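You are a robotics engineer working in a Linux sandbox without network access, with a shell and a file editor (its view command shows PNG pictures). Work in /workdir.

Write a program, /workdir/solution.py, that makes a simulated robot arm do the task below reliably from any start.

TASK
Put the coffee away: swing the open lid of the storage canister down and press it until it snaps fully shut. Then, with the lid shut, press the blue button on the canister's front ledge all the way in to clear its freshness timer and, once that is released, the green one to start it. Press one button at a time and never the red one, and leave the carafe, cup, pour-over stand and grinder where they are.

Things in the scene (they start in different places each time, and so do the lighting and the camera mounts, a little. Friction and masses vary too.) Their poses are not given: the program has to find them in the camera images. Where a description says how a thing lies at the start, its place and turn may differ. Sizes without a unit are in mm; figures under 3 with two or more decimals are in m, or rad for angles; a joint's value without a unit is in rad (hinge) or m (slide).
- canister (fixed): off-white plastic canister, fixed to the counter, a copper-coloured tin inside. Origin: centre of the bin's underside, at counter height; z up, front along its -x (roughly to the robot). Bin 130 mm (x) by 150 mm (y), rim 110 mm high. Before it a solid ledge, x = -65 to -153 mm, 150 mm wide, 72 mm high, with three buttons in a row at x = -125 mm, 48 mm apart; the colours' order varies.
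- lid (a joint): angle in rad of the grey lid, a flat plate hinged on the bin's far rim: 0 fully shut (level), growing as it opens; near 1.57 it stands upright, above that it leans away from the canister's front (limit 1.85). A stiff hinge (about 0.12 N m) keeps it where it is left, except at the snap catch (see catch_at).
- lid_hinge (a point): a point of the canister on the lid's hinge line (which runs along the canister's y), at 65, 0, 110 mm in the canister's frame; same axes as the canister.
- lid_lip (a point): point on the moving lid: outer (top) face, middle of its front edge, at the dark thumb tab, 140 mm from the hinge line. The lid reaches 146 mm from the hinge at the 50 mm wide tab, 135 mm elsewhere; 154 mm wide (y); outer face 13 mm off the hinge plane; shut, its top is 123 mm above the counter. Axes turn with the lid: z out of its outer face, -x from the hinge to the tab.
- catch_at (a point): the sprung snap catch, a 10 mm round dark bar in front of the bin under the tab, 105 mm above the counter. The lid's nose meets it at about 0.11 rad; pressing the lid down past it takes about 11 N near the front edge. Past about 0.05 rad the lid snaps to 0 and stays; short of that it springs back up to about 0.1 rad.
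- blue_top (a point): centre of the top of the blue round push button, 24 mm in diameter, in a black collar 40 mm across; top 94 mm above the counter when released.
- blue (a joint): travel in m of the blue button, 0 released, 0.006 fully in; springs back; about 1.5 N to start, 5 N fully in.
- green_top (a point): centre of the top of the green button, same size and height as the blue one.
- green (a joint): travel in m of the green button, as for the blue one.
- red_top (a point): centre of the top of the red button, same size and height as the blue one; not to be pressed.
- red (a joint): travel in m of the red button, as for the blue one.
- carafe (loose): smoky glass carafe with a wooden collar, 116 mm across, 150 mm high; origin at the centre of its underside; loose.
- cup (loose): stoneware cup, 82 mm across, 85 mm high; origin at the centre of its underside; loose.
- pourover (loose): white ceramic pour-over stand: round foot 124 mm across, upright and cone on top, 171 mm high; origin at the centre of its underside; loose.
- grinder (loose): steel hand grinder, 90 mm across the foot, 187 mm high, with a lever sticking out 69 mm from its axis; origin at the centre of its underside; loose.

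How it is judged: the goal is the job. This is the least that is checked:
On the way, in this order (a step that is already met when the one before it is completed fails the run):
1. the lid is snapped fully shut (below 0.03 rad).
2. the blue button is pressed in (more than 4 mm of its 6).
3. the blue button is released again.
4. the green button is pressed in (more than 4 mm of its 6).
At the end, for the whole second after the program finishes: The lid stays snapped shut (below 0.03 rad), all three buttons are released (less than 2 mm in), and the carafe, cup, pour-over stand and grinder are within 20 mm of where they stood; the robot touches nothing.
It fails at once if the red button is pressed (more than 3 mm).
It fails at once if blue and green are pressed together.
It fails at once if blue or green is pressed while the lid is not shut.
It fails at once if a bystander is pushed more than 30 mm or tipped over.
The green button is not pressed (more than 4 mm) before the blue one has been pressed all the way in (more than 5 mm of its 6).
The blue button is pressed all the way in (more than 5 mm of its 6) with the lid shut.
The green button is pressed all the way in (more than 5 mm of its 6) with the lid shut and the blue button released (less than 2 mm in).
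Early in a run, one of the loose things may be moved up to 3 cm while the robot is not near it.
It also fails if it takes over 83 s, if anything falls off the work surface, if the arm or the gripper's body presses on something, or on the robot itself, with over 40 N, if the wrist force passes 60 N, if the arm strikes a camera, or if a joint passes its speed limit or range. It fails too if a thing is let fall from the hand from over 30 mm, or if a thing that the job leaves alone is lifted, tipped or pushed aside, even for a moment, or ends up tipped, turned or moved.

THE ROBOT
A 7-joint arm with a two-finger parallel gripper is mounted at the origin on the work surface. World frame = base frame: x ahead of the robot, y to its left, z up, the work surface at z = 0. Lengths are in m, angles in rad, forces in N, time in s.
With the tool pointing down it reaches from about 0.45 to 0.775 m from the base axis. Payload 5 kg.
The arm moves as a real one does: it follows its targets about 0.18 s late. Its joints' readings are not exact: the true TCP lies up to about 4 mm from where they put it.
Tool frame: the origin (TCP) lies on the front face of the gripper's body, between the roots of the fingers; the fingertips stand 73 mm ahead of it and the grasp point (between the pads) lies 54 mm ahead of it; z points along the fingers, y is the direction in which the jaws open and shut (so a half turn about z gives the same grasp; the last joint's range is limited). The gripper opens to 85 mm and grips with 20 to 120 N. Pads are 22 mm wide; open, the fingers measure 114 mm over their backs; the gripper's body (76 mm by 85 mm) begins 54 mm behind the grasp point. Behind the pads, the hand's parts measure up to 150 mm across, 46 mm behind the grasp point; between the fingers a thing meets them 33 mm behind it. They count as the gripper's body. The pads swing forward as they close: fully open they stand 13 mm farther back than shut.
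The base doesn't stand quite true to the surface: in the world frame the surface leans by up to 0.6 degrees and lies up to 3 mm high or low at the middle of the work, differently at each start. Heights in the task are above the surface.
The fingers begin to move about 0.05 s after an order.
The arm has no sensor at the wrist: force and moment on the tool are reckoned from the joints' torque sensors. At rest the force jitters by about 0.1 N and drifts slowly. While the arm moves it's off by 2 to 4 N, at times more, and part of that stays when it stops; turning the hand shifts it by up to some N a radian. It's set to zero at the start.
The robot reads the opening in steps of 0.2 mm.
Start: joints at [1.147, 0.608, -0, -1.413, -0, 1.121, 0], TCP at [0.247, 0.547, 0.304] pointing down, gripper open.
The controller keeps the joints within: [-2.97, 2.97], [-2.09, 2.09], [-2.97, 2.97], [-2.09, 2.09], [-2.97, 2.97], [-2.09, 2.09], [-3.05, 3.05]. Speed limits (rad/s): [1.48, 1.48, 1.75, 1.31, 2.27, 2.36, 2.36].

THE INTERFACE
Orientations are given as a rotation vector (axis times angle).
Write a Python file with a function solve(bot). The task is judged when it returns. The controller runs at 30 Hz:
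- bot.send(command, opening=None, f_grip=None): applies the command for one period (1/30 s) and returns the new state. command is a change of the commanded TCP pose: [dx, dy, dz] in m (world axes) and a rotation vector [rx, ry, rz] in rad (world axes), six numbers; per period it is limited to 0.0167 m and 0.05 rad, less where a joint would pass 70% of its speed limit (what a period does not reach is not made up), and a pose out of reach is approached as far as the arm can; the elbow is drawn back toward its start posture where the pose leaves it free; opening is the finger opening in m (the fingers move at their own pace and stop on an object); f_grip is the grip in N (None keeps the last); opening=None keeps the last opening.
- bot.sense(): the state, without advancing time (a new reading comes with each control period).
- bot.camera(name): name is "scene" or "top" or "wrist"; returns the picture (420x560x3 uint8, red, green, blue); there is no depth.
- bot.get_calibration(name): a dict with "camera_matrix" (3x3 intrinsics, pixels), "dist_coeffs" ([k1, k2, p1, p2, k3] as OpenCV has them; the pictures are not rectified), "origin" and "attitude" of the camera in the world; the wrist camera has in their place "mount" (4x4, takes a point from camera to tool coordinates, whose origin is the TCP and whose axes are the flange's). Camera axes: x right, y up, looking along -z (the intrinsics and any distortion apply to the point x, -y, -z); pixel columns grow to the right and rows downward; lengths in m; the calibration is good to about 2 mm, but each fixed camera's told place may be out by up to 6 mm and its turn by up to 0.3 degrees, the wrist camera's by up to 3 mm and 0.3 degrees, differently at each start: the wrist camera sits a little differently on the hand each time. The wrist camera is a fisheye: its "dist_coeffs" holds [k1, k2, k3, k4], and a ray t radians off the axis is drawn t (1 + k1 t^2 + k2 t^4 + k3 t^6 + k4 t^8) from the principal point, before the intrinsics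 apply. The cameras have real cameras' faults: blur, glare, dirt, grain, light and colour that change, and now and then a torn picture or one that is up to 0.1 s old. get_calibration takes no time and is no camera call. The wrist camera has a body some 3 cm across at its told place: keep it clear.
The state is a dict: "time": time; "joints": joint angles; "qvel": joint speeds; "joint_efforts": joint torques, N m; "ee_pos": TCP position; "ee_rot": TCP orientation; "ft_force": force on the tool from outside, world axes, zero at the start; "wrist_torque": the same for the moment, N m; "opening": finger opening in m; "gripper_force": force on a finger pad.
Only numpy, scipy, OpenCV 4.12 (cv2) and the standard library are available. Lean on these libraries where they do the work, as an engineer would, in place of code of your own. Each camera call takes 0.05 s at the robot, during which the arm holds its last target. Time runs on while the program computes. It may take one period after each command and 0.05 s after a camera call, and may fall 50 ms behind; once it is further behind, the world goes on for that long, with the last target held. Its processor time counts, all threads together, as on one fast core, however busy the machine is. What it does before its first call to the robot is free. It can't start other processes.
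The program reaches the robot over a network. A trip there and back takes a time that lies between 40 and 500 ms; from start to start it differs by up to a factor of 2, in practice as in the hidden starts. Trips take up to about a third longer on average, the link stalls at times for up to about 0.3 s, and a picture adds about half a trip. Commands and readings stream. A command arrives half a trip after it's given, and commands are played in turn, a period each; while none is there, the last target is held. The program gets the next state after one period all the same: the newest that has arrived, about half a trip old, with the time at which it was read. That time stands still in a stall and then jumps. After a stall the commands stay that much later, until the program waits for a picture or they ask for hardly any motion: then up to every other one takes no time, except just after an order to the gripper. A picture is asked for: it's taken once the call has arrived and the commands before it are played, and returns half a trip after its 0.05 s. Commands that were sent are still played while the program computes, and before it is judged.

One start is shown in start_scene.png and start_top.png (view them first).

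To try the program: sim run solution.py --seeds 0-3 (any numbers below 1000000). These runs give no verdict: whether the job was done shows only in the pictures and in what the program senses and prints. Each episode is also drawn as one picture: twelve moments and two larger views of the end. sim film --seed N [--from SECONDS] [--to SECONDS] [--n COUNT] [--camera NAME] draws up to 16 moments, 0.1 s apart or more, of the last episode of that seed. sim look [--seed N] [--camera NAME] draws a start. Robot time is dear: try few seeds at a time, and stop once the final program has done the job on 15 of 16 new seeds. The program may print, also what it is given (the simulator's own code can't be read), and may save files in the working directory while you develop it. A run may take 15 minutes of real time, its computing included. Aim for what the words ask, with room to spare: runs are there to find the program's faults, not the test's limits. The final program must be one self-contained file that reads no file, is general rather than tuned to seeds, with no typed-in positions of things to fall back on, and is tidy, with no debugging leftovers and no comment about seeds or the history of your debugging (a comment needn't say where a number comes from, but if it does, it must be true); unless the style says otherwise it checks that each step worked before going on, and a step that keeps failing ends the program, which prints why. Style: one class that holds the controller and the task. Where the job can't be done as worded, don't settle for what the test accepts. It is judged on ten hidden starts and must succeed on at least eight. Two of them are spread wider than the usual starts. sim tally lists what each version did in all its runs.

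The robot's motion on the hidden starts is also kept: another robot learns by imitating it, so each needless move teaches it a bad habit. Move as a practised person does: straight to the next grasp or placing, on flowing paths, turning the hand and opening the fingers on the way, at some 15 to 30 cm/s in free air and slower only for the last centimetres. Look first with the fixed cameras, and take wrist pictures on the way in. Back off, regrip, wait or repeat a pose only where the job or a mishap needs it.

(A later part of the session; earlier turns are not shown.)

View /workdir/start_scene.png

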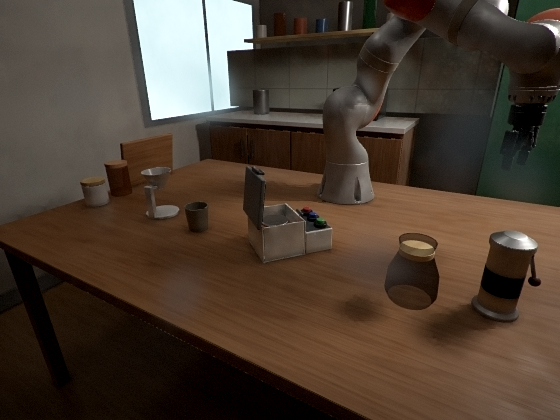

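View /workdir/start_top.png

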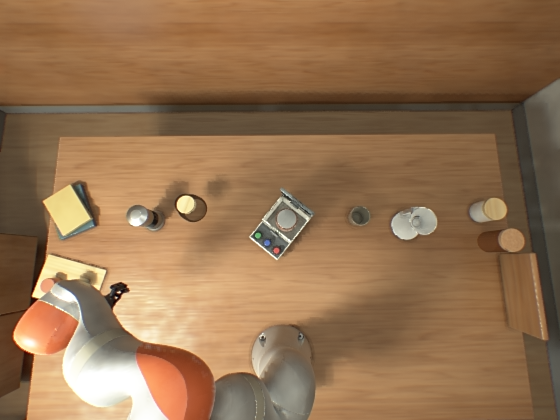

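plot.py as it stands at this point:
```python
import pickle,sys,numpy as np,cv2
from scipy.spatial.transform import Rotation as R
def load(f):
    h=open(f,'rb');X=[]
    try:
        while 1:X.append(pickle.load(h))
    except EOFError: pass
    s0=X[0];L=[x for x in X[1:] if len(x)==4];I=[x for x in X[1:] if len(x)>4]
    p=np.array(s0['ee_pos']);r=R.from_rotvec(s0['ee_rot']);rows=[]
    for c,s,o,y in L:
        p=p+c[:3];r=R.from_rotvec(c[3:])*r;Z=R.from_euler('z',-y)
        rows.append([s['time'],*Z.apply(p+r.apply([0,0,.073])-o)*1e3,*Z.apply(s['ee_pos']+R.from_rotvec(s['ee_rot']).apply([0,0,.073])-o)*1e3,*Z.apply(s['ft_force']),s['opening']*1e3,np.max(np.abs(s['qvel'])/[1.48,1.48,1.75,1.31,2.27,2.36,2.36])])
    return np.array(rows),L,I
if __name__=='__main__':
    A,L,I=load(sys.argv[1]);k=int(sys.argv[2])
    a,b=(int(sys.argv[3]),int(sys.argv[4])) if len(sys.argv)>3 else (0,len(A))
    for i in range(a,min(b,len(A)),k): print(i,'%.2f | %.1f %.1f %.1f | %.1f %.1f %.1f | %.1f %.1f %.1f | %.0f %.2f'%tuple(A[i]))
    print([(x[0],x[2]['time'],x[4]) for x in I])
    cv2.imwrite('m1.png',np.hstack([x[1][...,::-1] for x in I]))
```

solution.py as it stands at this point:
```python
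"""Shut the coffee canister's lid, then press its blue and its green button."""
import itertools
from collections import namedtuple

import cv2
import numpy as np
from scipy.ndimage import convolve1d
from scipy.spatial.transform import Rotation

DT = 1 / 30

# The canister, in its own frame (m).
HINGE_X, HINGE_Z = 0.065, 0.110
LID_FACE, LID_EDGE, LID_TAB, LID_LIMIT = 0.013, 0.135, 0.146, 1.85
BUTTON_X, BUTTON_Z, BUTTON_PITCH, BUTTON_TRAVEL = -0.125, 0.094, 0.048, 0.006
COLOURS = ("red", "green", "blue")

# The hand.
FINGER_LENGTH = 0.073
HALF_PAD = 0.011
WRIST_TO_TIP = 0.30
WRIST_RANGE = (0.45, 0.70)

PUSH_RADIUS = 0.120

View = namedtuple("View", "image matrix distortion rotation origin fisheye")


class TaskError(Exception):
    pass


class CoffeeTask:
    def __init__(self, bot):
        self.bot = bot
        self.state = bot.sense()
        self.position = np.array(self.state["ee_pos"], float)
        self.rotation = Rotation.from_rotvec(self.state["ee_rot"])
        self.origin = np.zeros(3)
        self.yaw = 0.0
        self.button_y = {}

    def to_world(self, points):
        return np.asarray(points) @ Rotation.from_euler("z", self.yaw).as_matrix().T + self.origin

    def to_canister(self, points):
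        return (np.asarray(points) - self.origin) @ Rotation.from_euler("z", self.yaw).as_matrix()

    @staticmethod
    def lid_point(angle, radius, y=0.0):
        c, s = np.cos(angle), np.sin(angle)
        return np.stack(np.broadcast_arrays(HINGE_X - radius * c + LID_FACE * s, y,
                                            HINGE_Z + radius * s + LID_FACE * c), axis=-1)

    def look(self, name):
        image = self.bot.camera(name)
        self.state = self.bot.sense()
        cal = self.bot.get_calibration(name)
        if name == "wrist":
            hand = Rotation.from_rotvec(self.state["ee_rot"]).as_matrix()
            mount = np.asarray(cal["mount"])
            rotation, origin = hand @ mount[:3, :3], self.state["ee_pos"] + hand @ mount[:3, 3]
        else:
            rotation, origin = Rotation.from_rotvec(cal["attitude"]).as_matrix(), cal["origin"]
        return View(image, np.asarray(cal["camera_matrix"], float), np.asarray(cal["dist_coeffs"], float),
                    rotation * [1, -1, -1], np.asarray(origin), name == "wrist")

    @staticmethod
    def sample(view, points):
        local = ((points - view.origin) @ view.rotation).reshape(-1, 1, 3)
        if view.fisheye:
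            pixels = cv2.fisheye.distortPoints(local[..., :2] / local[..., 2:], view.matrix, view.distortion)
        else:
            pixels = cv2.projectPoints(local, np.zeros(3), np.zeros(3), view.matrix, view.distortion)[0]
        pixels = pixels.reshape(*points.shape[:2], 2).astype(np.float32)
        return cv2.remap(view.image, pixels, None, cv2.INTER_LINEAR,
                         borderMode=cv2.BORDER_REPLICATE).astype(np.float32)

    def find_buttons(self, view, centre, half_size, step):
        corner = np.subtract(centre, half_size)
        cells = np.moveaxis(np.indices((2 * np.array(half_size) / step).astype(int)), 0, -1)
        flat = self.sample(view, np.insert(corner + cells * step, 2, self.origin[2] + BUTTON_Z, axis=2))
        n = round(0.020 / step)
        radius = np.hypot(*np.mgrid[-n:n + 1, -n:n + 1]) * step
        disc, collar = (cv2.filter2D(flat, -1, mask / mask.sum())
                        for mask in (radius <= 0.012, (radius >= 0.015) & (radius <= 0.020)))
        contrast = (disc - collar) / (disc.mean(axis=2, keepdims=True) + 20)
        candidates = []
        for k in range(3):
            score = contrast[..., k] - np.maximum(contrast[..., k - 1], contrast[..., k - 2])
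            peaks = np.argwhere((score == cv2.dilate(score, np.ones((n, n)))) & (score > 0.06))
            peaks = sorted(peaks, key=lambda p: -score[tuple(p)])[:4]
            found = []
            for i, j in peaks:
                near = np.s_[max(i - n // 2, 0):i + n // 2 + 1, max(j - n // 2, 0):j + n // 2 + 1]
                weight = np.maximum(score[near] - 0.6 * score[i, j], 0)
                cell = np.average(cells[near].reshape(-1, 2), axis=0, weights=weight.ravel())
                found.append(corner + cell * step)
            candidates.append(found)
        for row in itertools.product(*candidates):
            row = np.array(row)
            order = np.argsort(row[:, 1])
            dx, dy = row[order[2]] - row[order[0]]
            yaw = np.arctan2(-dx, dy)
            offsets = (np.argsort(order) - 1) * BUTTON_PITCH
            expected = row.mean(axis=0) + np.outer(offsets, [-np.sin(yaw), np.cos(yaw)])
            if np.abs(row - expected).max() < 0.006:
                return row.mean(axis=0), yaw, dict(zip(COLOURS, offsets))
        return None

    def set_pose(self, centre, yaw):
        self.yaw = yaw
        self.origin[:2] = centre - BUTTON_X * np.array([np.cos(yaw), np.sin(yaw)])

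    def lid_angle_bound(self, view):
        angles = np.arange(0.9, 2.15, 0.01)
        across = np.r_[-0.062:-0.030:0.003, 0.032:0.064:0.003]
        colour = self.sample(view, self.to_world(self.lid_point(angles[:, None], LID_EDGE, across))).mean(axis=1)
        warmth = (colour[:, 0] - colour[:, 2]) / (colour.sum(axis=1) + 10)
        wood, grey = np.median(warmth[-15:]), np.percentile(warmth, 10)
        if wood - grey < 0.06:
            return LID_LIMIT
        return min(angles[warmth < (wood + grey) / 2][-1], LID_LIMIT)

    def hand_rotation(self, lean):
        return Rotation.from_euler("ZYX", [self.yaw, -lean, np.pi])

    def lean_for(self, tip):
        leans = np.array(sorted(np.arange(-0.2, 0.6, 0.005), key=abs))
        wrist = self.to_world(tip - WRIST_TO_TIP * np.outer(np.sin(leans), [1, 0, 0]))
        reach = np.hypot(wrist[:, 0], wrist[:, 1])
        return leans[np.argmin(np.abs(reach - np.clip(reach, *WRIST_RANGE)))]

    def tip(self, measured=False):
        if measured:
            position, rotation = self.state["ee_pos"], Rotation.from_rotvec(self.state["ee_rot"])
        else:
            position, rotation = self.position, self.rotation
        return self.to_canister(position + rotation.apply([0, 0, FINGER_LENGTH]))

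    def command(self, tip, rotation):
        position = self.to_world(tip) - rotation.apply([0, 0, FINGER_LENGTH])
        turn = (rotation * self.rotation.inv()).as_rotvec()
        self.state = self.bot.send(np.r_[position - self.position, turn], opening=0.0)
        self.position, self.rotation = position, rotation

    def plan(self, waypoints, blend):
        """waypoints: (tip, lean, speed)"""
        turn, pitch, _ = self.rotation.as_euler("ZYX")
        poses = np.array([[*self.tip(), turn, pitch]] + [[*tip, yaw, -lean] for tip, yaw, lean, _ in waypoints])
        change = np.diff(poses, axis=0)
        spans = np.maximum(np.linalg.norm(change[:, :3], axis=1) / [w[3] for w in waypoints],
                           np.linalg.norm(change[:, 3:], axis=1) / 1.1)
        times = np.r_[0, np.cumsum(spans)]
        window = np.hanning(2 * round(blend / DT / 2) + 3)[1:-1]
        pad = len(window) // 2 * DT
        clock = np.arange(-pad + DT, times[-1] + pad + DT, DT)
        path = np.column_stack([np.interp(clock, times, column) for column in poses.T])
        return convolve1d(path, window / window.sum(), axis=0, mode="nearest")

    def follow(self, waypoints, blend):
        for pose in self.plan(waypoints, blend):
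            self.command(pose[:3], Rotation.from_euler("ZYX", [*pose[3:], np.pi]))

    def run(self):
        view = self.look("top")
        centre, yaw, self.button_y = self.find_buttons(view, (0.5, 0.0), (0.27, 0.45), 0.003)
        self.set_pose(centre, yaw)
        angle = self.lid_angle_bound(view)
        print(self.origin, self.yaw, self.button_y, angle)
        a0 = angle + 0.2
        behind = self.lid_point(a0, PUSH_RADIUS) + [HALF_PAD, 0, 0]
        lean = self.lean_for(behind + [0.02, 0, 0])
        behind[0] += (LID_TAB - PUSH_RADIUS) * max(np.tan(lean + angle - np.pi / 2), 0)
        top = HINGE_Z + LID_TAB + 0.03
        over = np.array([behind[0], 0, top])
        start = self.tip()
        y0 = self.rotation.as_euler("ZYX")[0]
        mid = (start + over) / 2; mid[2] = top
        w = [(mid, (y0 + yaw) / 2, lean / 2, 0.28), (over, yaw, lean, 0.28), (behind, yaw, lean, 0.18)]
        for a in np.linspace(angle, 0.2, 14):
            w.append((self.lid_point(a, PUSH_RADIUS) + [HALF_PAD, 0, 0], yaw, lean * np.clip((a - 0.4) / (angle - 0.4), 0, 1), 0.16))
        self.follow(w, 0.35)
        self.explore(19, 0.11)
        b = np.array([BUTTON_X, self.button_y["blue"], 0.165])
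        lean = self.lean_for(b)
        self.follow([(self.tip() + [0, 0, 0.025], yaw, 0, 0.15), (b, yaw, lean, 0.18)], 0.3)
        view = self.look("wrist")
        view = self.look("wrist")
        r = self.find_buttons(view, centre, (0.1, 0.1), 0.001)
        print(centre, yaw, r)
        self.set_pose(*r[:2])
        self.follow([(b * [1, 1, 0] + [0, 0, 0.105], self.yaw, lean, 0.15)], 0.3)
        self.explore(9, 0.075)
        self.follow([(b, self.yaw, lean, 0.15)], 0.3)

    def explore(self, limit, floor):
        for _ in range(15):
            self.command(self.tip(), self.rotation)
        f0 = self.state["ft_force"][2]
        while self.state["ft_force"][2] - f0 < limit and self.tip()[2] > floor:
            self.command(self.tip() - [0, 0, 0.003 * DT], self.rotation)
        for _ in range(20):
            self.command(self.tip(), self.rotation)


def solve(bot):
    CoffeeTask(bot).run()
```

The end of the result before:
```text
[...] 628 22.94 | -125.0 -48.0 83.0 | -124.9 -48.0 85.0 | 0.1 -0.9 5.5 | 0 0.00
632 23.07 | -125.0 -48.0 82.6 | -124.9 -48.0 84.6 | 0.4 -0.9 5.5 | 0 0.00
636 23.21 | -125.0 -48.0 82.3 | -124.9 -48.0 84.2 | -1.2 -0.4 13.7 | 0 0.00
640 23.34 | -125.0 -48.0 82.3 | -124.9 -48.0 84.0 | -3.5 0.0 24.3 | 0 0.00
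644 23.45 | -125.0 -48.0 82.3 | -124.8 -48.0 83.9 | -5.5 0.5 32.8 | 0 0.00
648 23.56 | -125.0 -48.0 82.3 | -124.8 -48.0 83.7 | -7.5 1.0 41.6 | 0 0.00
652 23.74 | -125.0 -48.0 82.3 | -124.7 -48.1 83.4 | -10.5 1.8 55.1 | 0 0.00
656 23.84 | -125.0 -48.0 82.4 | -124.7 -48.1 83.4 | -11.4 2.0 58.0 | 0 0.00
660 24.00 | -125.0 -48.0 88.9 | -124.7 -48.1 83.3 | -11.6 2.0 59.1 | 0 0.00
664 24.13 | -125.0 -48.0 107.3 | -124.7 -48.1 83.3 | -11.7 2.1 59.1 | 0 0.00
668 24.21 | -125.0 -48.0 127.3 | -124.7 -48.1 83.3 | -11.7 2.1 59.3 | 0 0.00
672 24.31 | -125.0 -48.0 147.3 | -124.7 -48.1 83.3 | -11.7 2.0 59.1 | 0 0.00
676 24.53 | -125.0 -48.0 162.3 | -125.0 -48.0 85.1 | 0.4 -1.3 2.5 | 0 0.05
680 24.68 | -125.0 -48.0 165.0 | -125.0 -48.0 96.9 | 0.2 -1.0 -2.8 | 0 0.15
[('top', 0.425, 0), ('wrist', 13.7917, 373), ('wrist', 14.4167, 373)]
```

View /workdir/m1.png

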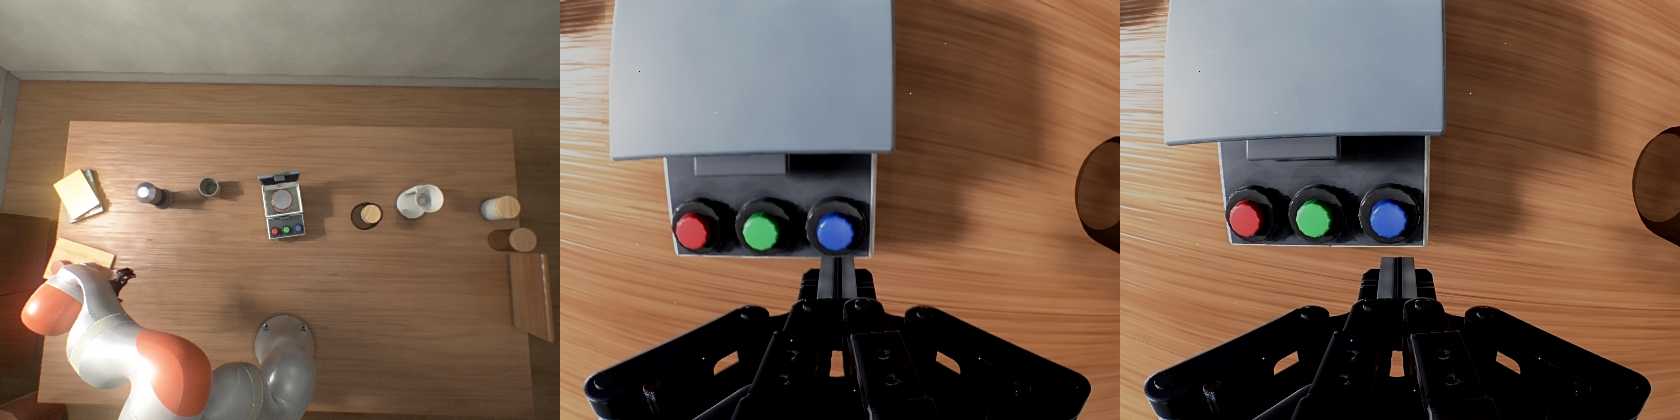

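```bash
cd /workdir; python3 plot.py d/r0.39630.pkl 1 308 362; cat > unp.py <<'E'
from plot import *
def rays(x,px):
    n,im,s,c=x[:4]
    H=R.from_rotvec(s['ee_rot']).as_matrix();M=c['mount'];Rc=H@M[:3,:3]*[1,-1,-1];o=s['ee_pos']+H@M[:3,3]
    u=cv2.fisheye.undistortPoints(np.array(px,float)[:,None],c['camera_matrix'],c['dist_coeffs'])[:,0]
    return o,np.c_[u,np.ones(len(u))]@Rc.T
if __name__=='__main__':
  A,L,I=load('d/r0.39630.pkl')
  o,d=rays(I[2],[(45,143),(323,133),(124,218),(268,218)])
  for z in (.0905,.12,.125,.13,.135):
    P=o+d*((z-o[2])/d[:,2])[:,None];print(z,np.linalg.norm(P[0]-P[1]),np.linalg.norm(P[2]-P[3]))
  cv2.imwrite('m1.png',cv2.resize(I[2][1][:300,:400,::-1],None,fx=3,fy=3,interpolation=cv2.INTER_CUBIC))
E
python3 unp.py; sim film --seed 3 --from 10.8 --to 13.2 --n 12 --camera wrist
```

View /workdir/m1.png

```text
308 10.94 | -39.0 -0.0 130.1 | -39.1 0.0 132.1 | -0.8 -1.0 0.7 | 0 0.00
309 10.97 | -39.0 -0.0 130.0 | -39.1 -0.0 132.0 | -1.0 -0.9 1.4 | 0 0.00
310 11.01 | -39.0 -0.0 129.9 | -39.1 -0.0 131.9 | -1.2 -0.9 2.4 | 0 0.00
311 11.04 | -39.0 -0.0 129.8 | -39.1 -0.0 131.8 | -1.6 -1.0 3.7 | -0 0.00
312 11.07 | -39.0 -0.0 129.7 | -39.1 -0.0 131.7 | -1.9 -0.9 4.8 | -0 0.00
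313 11.08 | -39.0 -0.0 129.6 | -39.1 -0.0 131.7 | -1.9 -0.9 5.2 | -0 0.00
314 11.14 | -39.0 -0.0 129.5 | -39.0 -0.0 131.6 | -2.4 -1.0 7.2 | -0 0.00
315 11.20 | -39.0 -0.0 129.4 | -39.0 -0.0 131.5 | -3.2 -0.8 10.0 | -0 0.00
316 11.23 | -39.0 -0.0 129.3 | -39.0 -0.0 131.4 | -3.8 -0.9 11.5 | -0 0.00
317 11.27 | -39.0 -0.0 129.2 | -39.0 -0.0 131.4 | -3.5 -0.8 11.0 | -0 0.00
318 11.29 | -39.0 -0.0 129.1 | -39.0 -0.0 131.3 | -4.0 -0.7 11.8 | -0 0.00
319 11.32 | -39.0 -0.0 129.0 | -39.0 -0.0 131.2 | -4.4 -0.8 13.0 | -0 0.00
320 11.35 | -39.0 -0.0 128.9 | -39.0 -0.0 131.2 | -4.7 -0.6 14.7 | -0 0.00
321 11.38 | -39.0 -0.0 128.8 | -39.0 -0.0 131.1 | -5.2 -0.5 16.6 | -0 0.00
322 11.42 | -39.0 -0.0 128.7 | -39.0 -0.0 131.0 | -5.7 -0.6 18.3 | -0 0.00
323 11.47 | -39.0 -0.0 128.7 | -39.0 -0.0 130.9 | -6.7 -0.3 21.3 | -0 0.00
324 11.51 | -39.0 -0.0 128.7 | -39.0 -0.0 130.9 | -7.2 -0.3 23.2 | -0 0.00
325 11.54 | -39.0 -0.0 128.7 | -39.0 -0.0 130.8 | -7.8 -0.3 25.0 | -0 0.00
326 11.57 | -39.0 -0.0 128.7 | -39.0 -0.0 130.8 | -8.2 -0.1 26.4 | -0 0.00
327 11.59 | -39.0 -0.0 128.7 | -39.0 -0.0 130.7 | -8.6 -0.1 27.8 | -0 0.00
328 11.62 | -39.0 -0.0 128.7 | -39.0 -0.0 130.7 | -9.2 0.1 29.7 | -0 0.00
329 11.66 | -39.0 -0.0 128.7 | -39.0 -0.0 130.6 | -9.7 0.1 31.9 | -0 0.00
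330 11.69 | -39.0 -0.0 128.7 | -39.0 -0.0 130.6 | -10.4 0.2 34.3 | -0 0.00
331 11.73 | -39.0 -0.0 128.7 | -39.0 -0.0 130.5 | -11.5 0.3 37.8 | -0 0.00
332 11.77 | -39.0 -0.0 128.7 | -39.0 -0.0 130.4 | -12.2 0.3 40.3 | -0 0.00
333 11.80 | -39.0 -0.0 128.7 | -39.0 -0.0 130.4 | -12.9 0.5 42.6 | -0 0.00
334 11.83 | -39.0 -0.0 128.7 | -39.0 -0.0 130.3 | -13.6 0.5 44.8 | -0 0.00
335 11.84 | -39.0 -0.0 128.7 | -39.0 -0.1 130.3 | -13.7 0.6 45.3 | -0 0.00
336 11.88 | -39.0 -0.0 128.7 | -39.1 -0.0 130.0 | -10.7 -0.3 24.9 | -0 0.01
337 11.91 | -39.0 -0.0 128.7 | -39.1 -0.0 129.7 | -9.8 -0.2 24.8 | -0 0.01
338 11.94 | -39.0 -0.0 128.7 | -39.2 -0.0 129.6 | -10.0 -0.0 26.3 | -0 0.01
339 11.97 | -39.0 -0.0 128.7 | -39.2 -0.0 129.5 | -10.2 -0.2 27.2 | -0 0.00
340 11.97 | -39.0 -0.0 128.7 | -39.2 -0.0 129.5 | -10.2 -0.2 27.2 | -0 0.00
341 11.98 | -39.0 -0.0 128.7 | -39.2 -0.0 129.5 | -10.2 -0.1 27.6 | -0 0.00
342 12.02 | -39.0 -0.0 128.7 | -39.2 -0.0 129.4 | -10.6 -0.0 28.4 | -0 0.00
343 12.05 | -39.0 -0.0 128.8 | -39.2 -0.0 129.4 | -10.8 -0.1 28.9 | -0 0.00
344 12.08 | -39.0 -0.0 129.2 | -39.2 -0.0 129.4 | -10.9 -0.0 29.3 | -0 0.00
345 12.22 | -39.0 -0.0 130.3 | -39.2 -0.0 129.4 | -11.1 0.1 29.8 | -0 0.00
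346 12.23 | -39.0 -0.0 132.3 | -39.2 -0.0 129.4 | -11.1 -0.1 29.8 | -0 0.00
347 12.26 | -39.0 -0.0 135.3 | -39.2 -0.0 129.4 | -11.0 -0.0 29.9 | -0 0.00
348 12.29 | -39.1 -0.1 139.1 | -39.2 -0.0 129.4 | -11.0 0.0 29.8 | -0 0.00
349 12.32 | -39.6 -0.3 143.3 | -39.2 -0.0 129.4 | -11.0 -0.0 29.8 | -0 0.00
350 12.36 | -40.7 -0.9 147.3 | -39.2 -0.0 129.4 | -11.0 0.0 29.9 | -0 0.00
351 12.37 | -42.8 -2.1 150.5 | -39.2 -0.1 129.4 | -11.1 -0.0 29.9 | -0 0.00
352 12.37 | -45.9 -3.9 153.0 | -39.2 -0.1 129.4 | -11.1 -0.0 29.9 | -0 0.00
353 12.40 | -50.0 -6.1 154.6 | -39.2 -0.0 129.4 | -11.1 -0.0 29.9 | -0 0.00
354 12.43 | -54.7 -8.8 155.7 | -39.2 -0.0 129.4 | -11.1 0.0 29.9 | -0 0.00
355 12.47 | -59.8 -11.6 156.4 | -39.2 -0.0 129.4 | -11.1 -0.1 29.9 | -0 0.00
356 12.50 | -65.0 -14.5 157.1 | -39.2 -0.0 129.4 | -11.1 -0.0 30.0 | -0 0.00
357 12.57 | -70.3 -17.4 157.8 | -39.2 -0.0 129.4 | -11.0 0.0 29.7 | -0 0.00
358 12.60 | -75.5 -20.3 158.5 | -39.2 -0.0 129.4 | -10.9 -0.0 28.4 | -0 0.00
359 12.63 | -80.7 -23.2 159.2 | -39.2 -0.0 129.5 | -9.9 -0.1 23.6 | -0 0.00
360 12.72 | -85.9 -26.2 159.8 | -39.2 -0.0 130.7 | -0.5 -1.1 -3.0 | -0 0.03
361 12.75 | -91.1 -29.1 160.5 | -39.2 -0.0 132.0 | -0.4 -1.2 -3.4 | 0 0.06
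[('top', 0.425, 0), ('wrist', 13.7917, 373), ('wrist', 14.4167, 373)]
0.0905 0.18755298296634798 0.09609034117625675
0.12 0.1621040634546653 0.0830519169413116
0.125 0.15779068726624448 0.08084201452860904
0.13 0.15347731107782372 0.07863211211590647
0.135 0.14916393488940288 0.07642220970320387
picture: /workdir/pics/part_1_3.png
```

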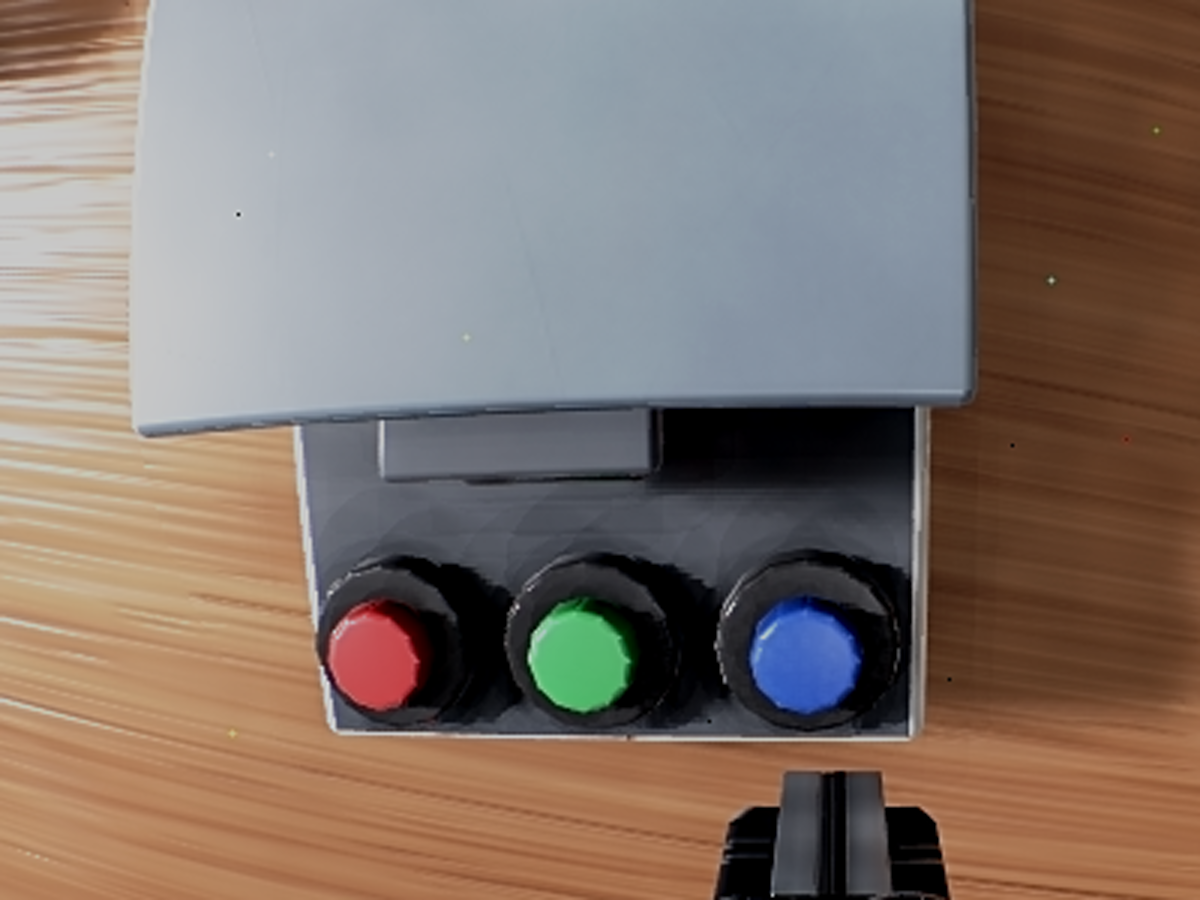

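View /workdir/pics/part_1_3.png

```bash
cd /workdir; python3 - <<'E'
from plot import *
A,L,I=load('d/r0.39630.pkl')
np.set_printoptions(precision=3,suppress=True,linewidth=150)
for i in [300,320,330,335,337,350,630,645,660]: print(i,L[i][1]['ft_force'],L[i][1]['wrist_torque'],L[i][1]['gripper_force'],L[i][1]['opening'])
E
```

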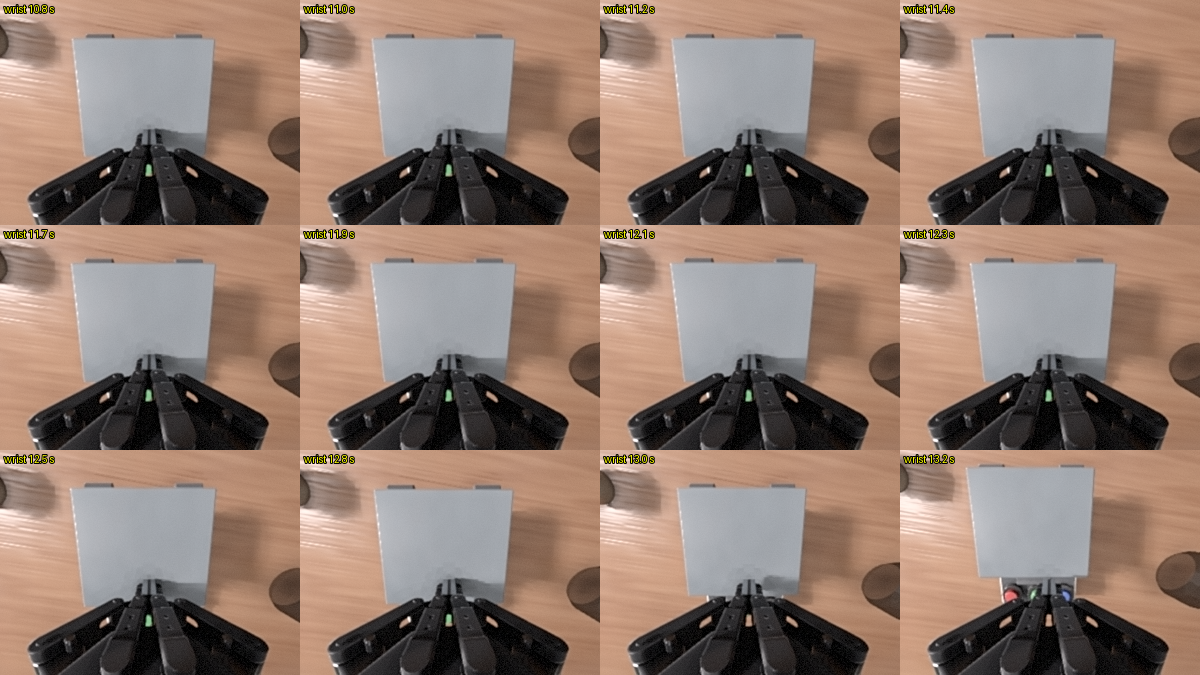

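```text
300 [-0.479 -1.104  0.291] [-0.08   0.108 -0.044] 0.20722772256704047 0.0
320 [-4.547 -1.365 14.739] [-0.164  1.09  -0.051] 7.362681515514851 -0.0
330 [-10.334  -1.563  34.334] [-0.226  2.423 -0.054] 16.936042606830597 -0.0
335 [-13.647  -1.76   45.28 ] [-0.272  3.175 -0.055] 22.306199111044407 -0.0
337 [-9.649 -1.922 24.766] [-0.296  2.279 -0.045] 12.566347606480122 -0.0
350 [-10.816  -1.869  29.94 ] [-0.314  2.58  -0.043] 14.88599058240652 -0.0
630 [ 0.405 -1.096  5.472] [-0.017  0.012 -0.058] 2.2983036004006863 0.0
645 [-6.049 -0.259 35.589] [ 0.136  1.432 -0.039] 17.464134567417204 0.0
660 [-11.769   0.231  59.058] [ 0.225  2.683 -0.037] 29.170866748318076 0.0
```

```bash
cd /workdir; sed -i "s/s\['opening'\]\*1e3/s['gripper_force']/; s/| %.0f %.2f/| %.2f %.2f/" plot.py
python3 - <<'E'
s=open('solution.py').read()
a=s.index("        self.follow(w, 0.35)"); b=s.index("    def explore")
s=s[:a]+'''        w = w[:-5]
        for a, r in zip(np.linspace(0.6, 0.17, 5), np.linspace(0.123, 0.136, 5)):
            w.append((self.lid_point(a, r) + [HALF_PAD, 0, -0.0035], yaw, 0, 0.16))
        w.append((self.lid_point(0.02, r) + [HALF_PAD, 0, -0.0035], yaw, 0, 0.015))
        self.follow(w, 0.35)
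        for _ in range(20):
            self.command(self.tip(), self.rotation)
        b = np.array([BUTTON_X, self.button_y["blue"], 0.165])
        self.follow([(self.tip() + [0, 0, 0.025], yaw, 0, 0.15), (b, yaw, 0, 0.18)], 0.3)
        for _ in range(5):
            self.command(self.tip(), self.rotation)
        view = self.look("wrist")

'''+s[b:]
open('dev.py','w').write(s+open('wrap.txt').read())
E
sim run dev.py --seeds 3; python3 plot.py d/r0.39630.pkl 1 120 200
```

View /workdir/m1.png

```text
seed 3: ran (10.29 s, 0.26 s of it while the program computed)
  peaks (forces smoothed over 0.04 s; joint_speed as a share of its limit): {'wrist_N': 30.64, 'joint_speed': 0.47}
  printed:
    d/r0.39630.pkl
    [0.59295638 0.01954857 0.        ] 0.17231960377168776 {'red': np.float64(0.048), 'green': np.float64(0.0), 'blue': np.float64(-0.048)} 1.5300000000000007
seed 3 drawn, picture: /workdir/pics/film_4_3.png
1 run
120 4.70 | -41.8 -0.0 162.9 | 38.7 -0.1 223.2 | 0.6 -0.8 1.1 | 0.55 0.39
121 4.73 | -45.0 0.0 158.7 | 33.8 -0.1 221.4 | 0.9 -0.5 1.0 | 0.54 0.39
122 4.77 | -47.8 0.0 154.7 | 28.9 -0.1 219.3 | 0.1 -0.3 1.1 | 0.53 0.38
123 4.80 | -50.3 0.0 151.0 | 24.1 -0.1 217.1 | 0.9 -0.0 1.2 | 0.51 0.37
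124 4.83 | -52.4 0.0 147.8 | 19.5 -0.1 214.7 | 0.7 0.5 2.0 | 0.50 0.36
125 4.88 | -53.9 -0.0 145.2 | 12.6 -0.1 210.7 | 0.3 -0.7 1.3 | 0.48 0.35
126 4.92 | -55.0 0.0 143.2 | 8.2 -0.1 207.8 | 0.1 -1.4 0.6 | 0.46 0.33
127 4.95 | -55.7 0.0 141.8 | 3.9 -0.1 204.7 | -0.2 -1.2 0.2 | 0.45 0.32
128 4.97 | -56.0 0.0 140.9 | 0.7 -0.1 202.3 | -0.4 -0.2 -0.4 | 0.42 0.31
129 5.01 | -56.2 0.0 140.2 | -3.4 -0.1 199.0 | 1.5 -1.4 -1.1 | 0.36 0.31
130 5.04 | -56.3 -0.0 139.7 | -7.5 -0.1 195.6 | 2.3 -1.7 -1.1 | 0.35 0.31
131 5.08 | -56.4 0.0 139.2 | -11.5 -0.1 192.2 | 3.5 -2.1 -0.5 | 0.34 0.31
132 5.11 | -56.5 0.0 138.7 | -15.5 -0.1 188.7 | 2.4 -2.0 -0.1 | 0.32 0.31
133 5.12 | -56.6 -0.0 138.2 | -16.5 -0.1 187.8 | 2.5 -1.8 -0.4 | 0.32 0.31
134 5.15 | -56.7 0.0 137.7 | -20.4 -0.1 184.2 | 1.8 -1.7 -0.8 | 0.31 0.32
135 5.18 | -56.8 0.0 137.3 | -24.3 -0.1 180.5 | 1.9 -1.3 -1.6 | 0.30 0.32
136 5.22 | -56.9 0.0 136.8 | -28.1 -0.1 176.8 | 1.5 -1.0 -1.2 | 0.29 0.32
137 5.26 | -57.0 -0.0 136.3 | -32.6 -0.1 172.0 | 1.2 -0.9 -0.9 | 0.27 0.31
138 5.29 | -57.1 0.0 135.8 | -36.1 -0.1 168.1 | 1.5 -0.9 -0.7 | 0.26 0.30
139 5.33 | -57.2 0.0 135.3 | -39.4 -0.1 164.2 | 1.0 -1.7 -0.0 | 0.25 0.28
140 5.36 | -57.3 0.0 134.8 | -42.5 -0.1 160.4 | 0.7 -1.5 -0.8 | 0.23 0.26
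141 5.38 | -57.4 0.0 134.3 | -43.9 -0.1 158.5 | 0.6 -1.8 -1.0 | 0.22 0.25
142 5.40 | -57.5 0.0 133.8 | -45.9 -0.1 155.9 | 0.5 -1.9 -0.8 | 0.21 0.23
143 5.43 | -57.6 -0.0 133.3 | -48.3 -0.1 152.6 | 0.6 -1.8 -1.0 | 0.20 0.19
144 5.47 | -57.7 0.0 132.8 | -50.3 -0.1 149.8 | 0.7 -1.8 -0.6 | 0.18 0.16
145 5.50 | -57.8 0.0 132.3 | -51.9 -0.0 147.4 | 0.6 -2.1 -1.2 | 0.17 0.13
146 5.59 | -57.9 -0.0 131.8 | -54.6 -0.0 142.9 | 1.5 -1.4 -0.8 | 0.16 0.06
147 5.62 | -58.0 0.0 131.4 | -55.1 -0.0 141.8 | 1.5 -1.7 -0.9 | 0.15 0.05
148 5.66 | -58.0 0.0 130.9 | -55.5 -0.0 140.9 | 1.6 -1.6 -0.7 | 0.15 0.04
149 5.69 | -58.1 -0.0 130.4 | -55.8 -0.0 140.1 | 1.6 -1.7 -0.4 | 0.15 0.03
150 5.72 | -58.2 0.0 129.9 | -56.1 -0.0 139.4 | 2.0 -1.9 -0.0 | 0.15 0.03
151 5.76 | -58.3 0.0 129.4 | -56.3 -0.0 138.8 | 2.0 -1.7 0.1 | 0.15 0.02
152 5.78 | -58.4 -0.0 128.9 | -56.4 -0.0 138.3 | 2.1 -1.9 0.1 | 0.15 0.02
153 5.82 | -58.5 0.0 128.4 | -56.6 -0.0 137.8 | 2.3 -1.9 0.3 | 0.15 0.02
154 5.85 | -58.6 0.0 127.9 | -56.7 -0.0 137.2 | 1.9 -1.9 -0.0 | 0.15 0.02
155 5.88 | -58.7 -0.0 127.4 | -56.8 -0.0 136.7 | 1.8 -1.7 -0.4 | 0.15 0.02
156 5.92 | -58.8 0.0 126.9 | -57.0 -0.0 136.2 | 1.4 -1.7 -0.5 | 0.15 0.02
157 5.92 | -58.9 0.0 126.4 | -57.0 -0.0 136.0 | 1.4 -1.6 -0.5 | 0.15 0.02
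158 5.96 | -59.0 -0.0 126.0 | -57.1 -0.0 135.5 | 1.8 -2.0 -0.5 | 0.15 0.02
159 5.99 | -59.1 -0.0 125.5 | -57.2 -0.0 135.0 | 1.5 -1.5 -0.3 | 0.15 0.02
160 6.03 | -59.2 0.0 125.0 | -57.3 -0.0 134.5 | 1.5 -1.2 -0.3 | 0.15 0.02
161 6.07 | -59.3 0.0 124.5 | -57.4 -0.0 133.9 | 1.5 -1.1 -0.0 | 0.15 0.02
162 6.10 | -59.4 0.0 124.0 | -57.5 -0.0 133.4 | 2.2 -0.9 3.2 | 1.95 0.02
163 6.13 | -59.5 0.0 123.6 | -57.5 -0.0 133.0 | 1.1 -0.3 10.5 | 5.47 0.02
164 6.17 | -59.5 -0.0 123.2 | -57.5 -0.0 132.7 | 1.1 -0.2 15.4 | 7.35 0.02
165 6.22 | -59.6 -0.0 122.8 | -57.5 -0.0 132.1 | -2.0 0.1 28.1 | 13.92 0.02
166 6.26 | -59.6 0.0 122.6 | -57.5 -0.1 131.8 | -3.6 0.5 37.7 | 18.47 0.02
167 6.29 | -59.7 0.0 122.4 | -57.6 -0.0 131.3 | -1.5 -0.5 21.5 | 10.59 0.02
168 6.32 | -59.7 0.0 122.3 | -57.7 -0.0 130.9 | -1.4 -0.1 24.7 | 12.36 0.02
169 6.34 | -59.7 0.0 122.2 | -57.8 -0.0 130.5 | -0.3 -0.5 13.6 | 7.05 0.02
170 6.38 | -59.7 0.0 122.2 | -58.0 -0.0 129.9 | -0.1 -0.1 18.2 | 9.35 0.02
171 6.41 | -59.7 0.0 122.2 | -58.1 -0.0 129.3 | 0.7 -0.2 12.5 | 6.23 0.02
172 6.44 | -59.7 0.0 122.2 | -58.2 -0.0 128.8 | 0.7 -0.3 9.7 | 4.80 0.02
173 6.47 | -59.7 0.0 122.2 | -58.3 -0.0 128.3 | 1.2 -0.5 9.6 | 4.08 0.02
174 6.51 | -59.7 0.0 122.2 | -58.4 -0.0 127.7 | 1.5 -0.3 12.2 | 5.78 0.02
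175 6.54 | -59.7 0.0 122.2 | -58.5 -0.0 127.2 | 1.8 -0.2 10.1 | 4.76 0.02
176 6.58 | -59.7 0.0 122.2 | -58.6 -0.0 126.7 | 2.2 -0.1 8.5 | 3.95 0.02
177 6.62 | -59.7 0.0 122.2 | -58.7 -0.0 126.0 | 3.1 -0.0 7.3 | 2.75 0.02
178 6.65 | -59.7 0.0 122.2 | -58.8 -0.0 125.5 | 3.3 0.1 5.7 | 1.96 0.02
179 6.68 | -59.7 0.0 122.2 | -58.8 -0.0 125.1 | 3.0 -0.1 4.7 | 1.54 0.02
180 6.72 | -59.7 0.0 122.2 | -58.9 -0.0 124.6 | 3.3 0.0 3.7 | 1.31 0.02
181 6.76 | -59.7 0.0 122.2 | -59.1 -0.0 124.0 | 3.8 -0.3 4.2 | 1.75 0.02
182 6.79 | -59.7 0.0 122.2 | -59.2 -0.0 123.6 | 3.4 -0.4 3.0 | 0.86 0.01
183 6.83 | -59.7 0.0 122.2 | -59.3 -0.0 123.3 | 2.0 -0.7 2.3 | 0.51 0.02
184 6.86 | -59.7 0.0 122.2 | -59.4 -0.0 123.0 | 2.1 -0.5 2.0 | 0.54 0.01
185 6.89 | -59.7 0.0 122.2 | -59.5 -0.0 122.8 | 1.2 -0.6 1.7 | 0.59 0.01
186 6.92 | -59.7 0.0 122.2 | -59.6 -0.0 122.6 | 0.3 -0.6 0.5 | 0.02 0.01
187 6.96 | -59.7 0.0 122.2 | -59.6 -0.0 122.5 | 0.7 -0.6 1.6 | 0.53 0.02
188 6.99 | -59.7 0.0 122.2 | -59.6 -0.0 122.4 | 0.2 -0.8 0.6 | 0.00 0.01
189 6.99 | -59.7 0.0 122.2 | -59.6 -0.0 122.4 | 0.2 -0.8 0.6 | 0.00 0.01
190 7.03 | -59.7 0.0 122.2 | -59.7 -0.0 122.3 | -0.1 -0.8 0.6 | 0.00 0.01
191 7.06 | -59.7 0.0 122.2 | -59.7 -0.0 122.3 | 0.1 -0.9 0.9 | 0.02 0.01
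192 7.09 | -59.7 0.0 122.3 | -59.7 -0.0 122.3 | 0.1 -0.9 1.2 | 0.16 0.01
193 7.15 | -59.7 0.0 122.8 | -59.7 -0.0 122.3 | 0.0 -0.9 1.5 | 0.33 0.01
194 7.18 | -59.7 0.0 123.8 | -59.7 -0.0 122.3 | 0.0 -0.9 1.5 | 0.38 0.01
195 7.22 | -59.7 0.0 125.8 | -59.7 -0.0 122.3 | -0.0 -1.0 1.6 | 0.41 0.01
196 7.25 | -59.7 0.0 128.8 | -59.7 -0.0 122.2 | 0.0 -1.0 1.7 | 0.43 0.01
197 7.26 | -59.8 -0.1 132.7 | -59.7 -0.0 122.2 | -0.0 -0.9 1.7 | 0.44 0.01
198 7.28 | -60.2 -0.4 136.9 | -59.7 -0.0 122.2 | -0.0 -1.0 1.7 | 0.45 0.01
199 7.32 | -61.3 -1.1 141.0 | -59.7 -0.0 122.2 | -0.1 -0.9 1.7 | 0.46 0.01
[('top', 0.425, 0), ('wrist', 8.8167, 224)]
```

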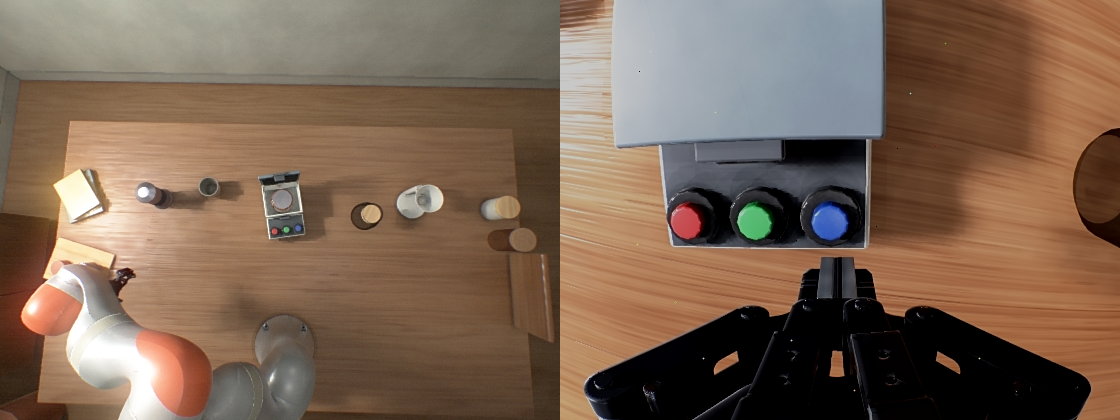

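```bash
cd /workdir; python3 - <<'E'
from unp import *
A,L,I=load('d/r0.39630.pkl')
cv2.imwrite('m1.png',cv2.resize(I[1][1][100:260,30:350,::-1],None,fx=4,fy=4,interpolation=cv2.INTER_CUBIC))
o,d=rays(I[1],[(55,143),(326,133),(136,158),(225,156),(124,220),(268,220)])
for z in (.0905,.11,.115,.12,.125,.13):
    P=o+d*((z-o[2])/d[:,2])[:,None];print(z,np.linalg.norm(P[0]-P[1]),np.linalg.norm(P[2]-P[3]),np.linalg.norm(P[4]-P[5]))
a=cv2.imread('pics/look_2.png')[170:290,230:330];b=cv2.imread('start_scene.png')[155:275,230:330];c=cv2.imread('pics/look_10.png')[175:295,205:305]
cv2.imwrite('m2.png',cv2.resize(np.hstack([a,b,c]),None,fx=5,fy=5,interpolation=cv2.INTER_CUBIC))
E
```

View /workdir/m1.png

View /workdir/m2.png

```text
0.0905 0.18027914281724758 0.05760492023038289 0.0962549796314991
0.11 0.16410742156073518 0.05243754091843589 0.08762054374597987
0.115 0.15996082636675765 0.05111257186409051 0.08540658582661599
0.12 0.1558142311727801 0.04978760280974514 0.08319262790725207
0.125 0.1516676359788026 0.048462633755399734 0.0809786699878882
0.13 0.14752104078482506 0.04713766470105434 0.0787647120685243
```

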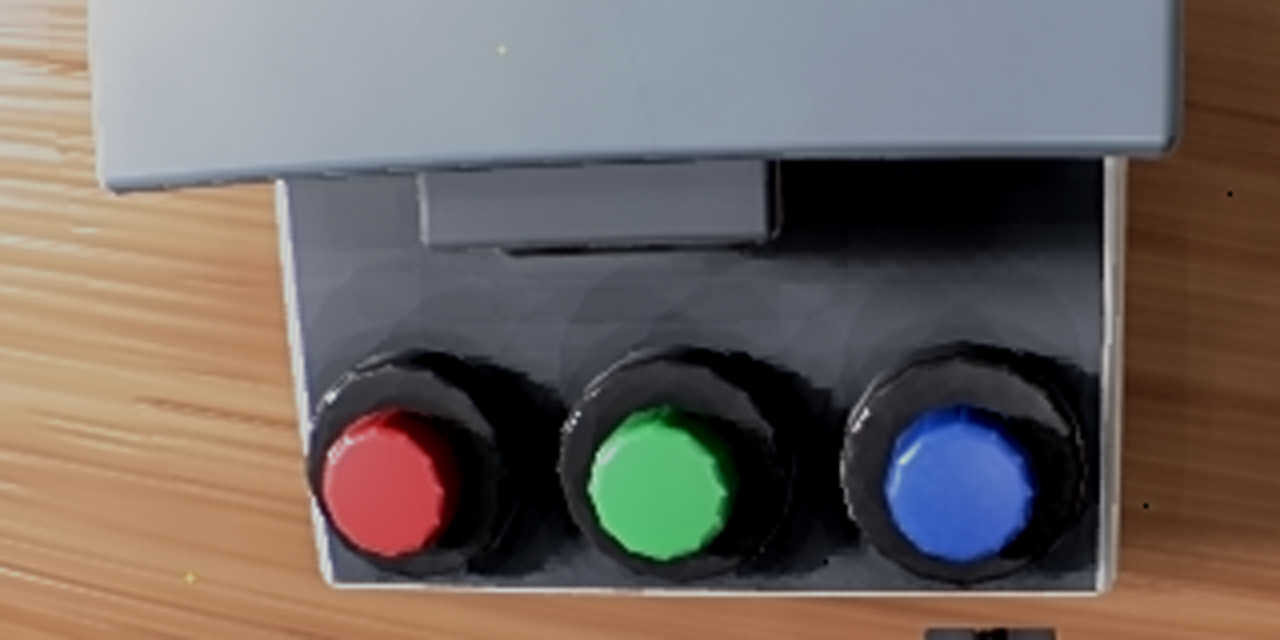

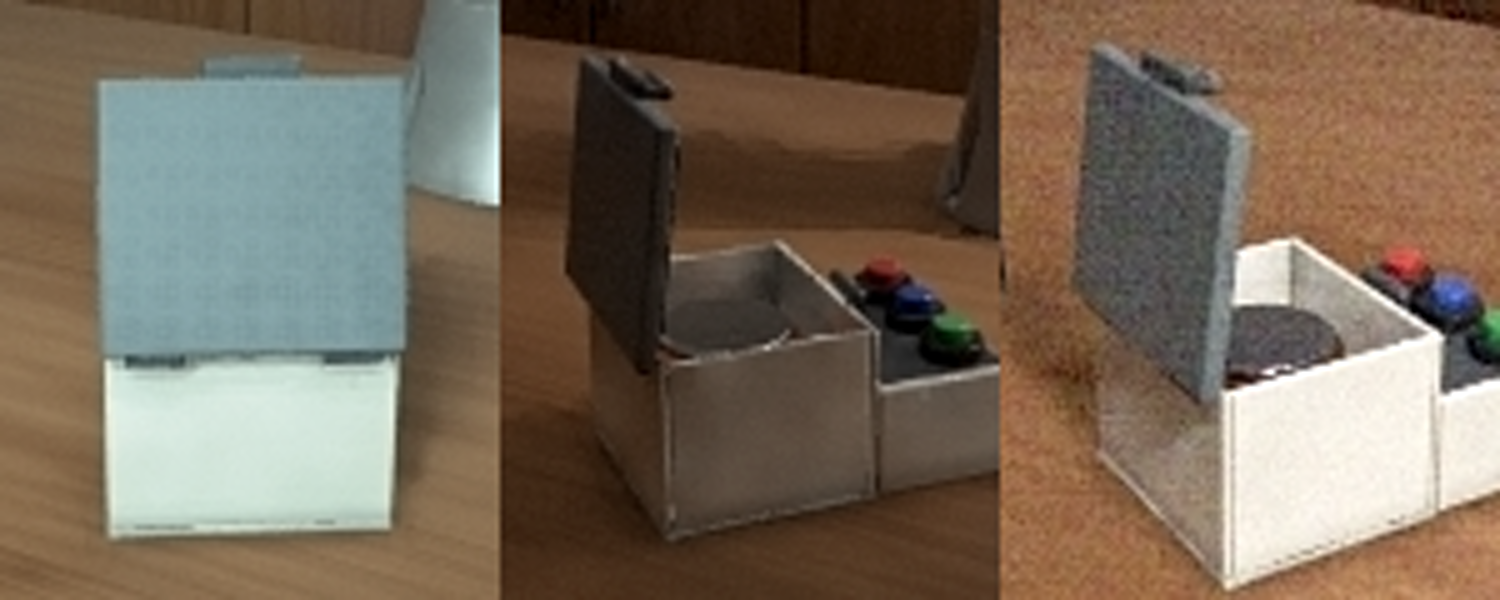

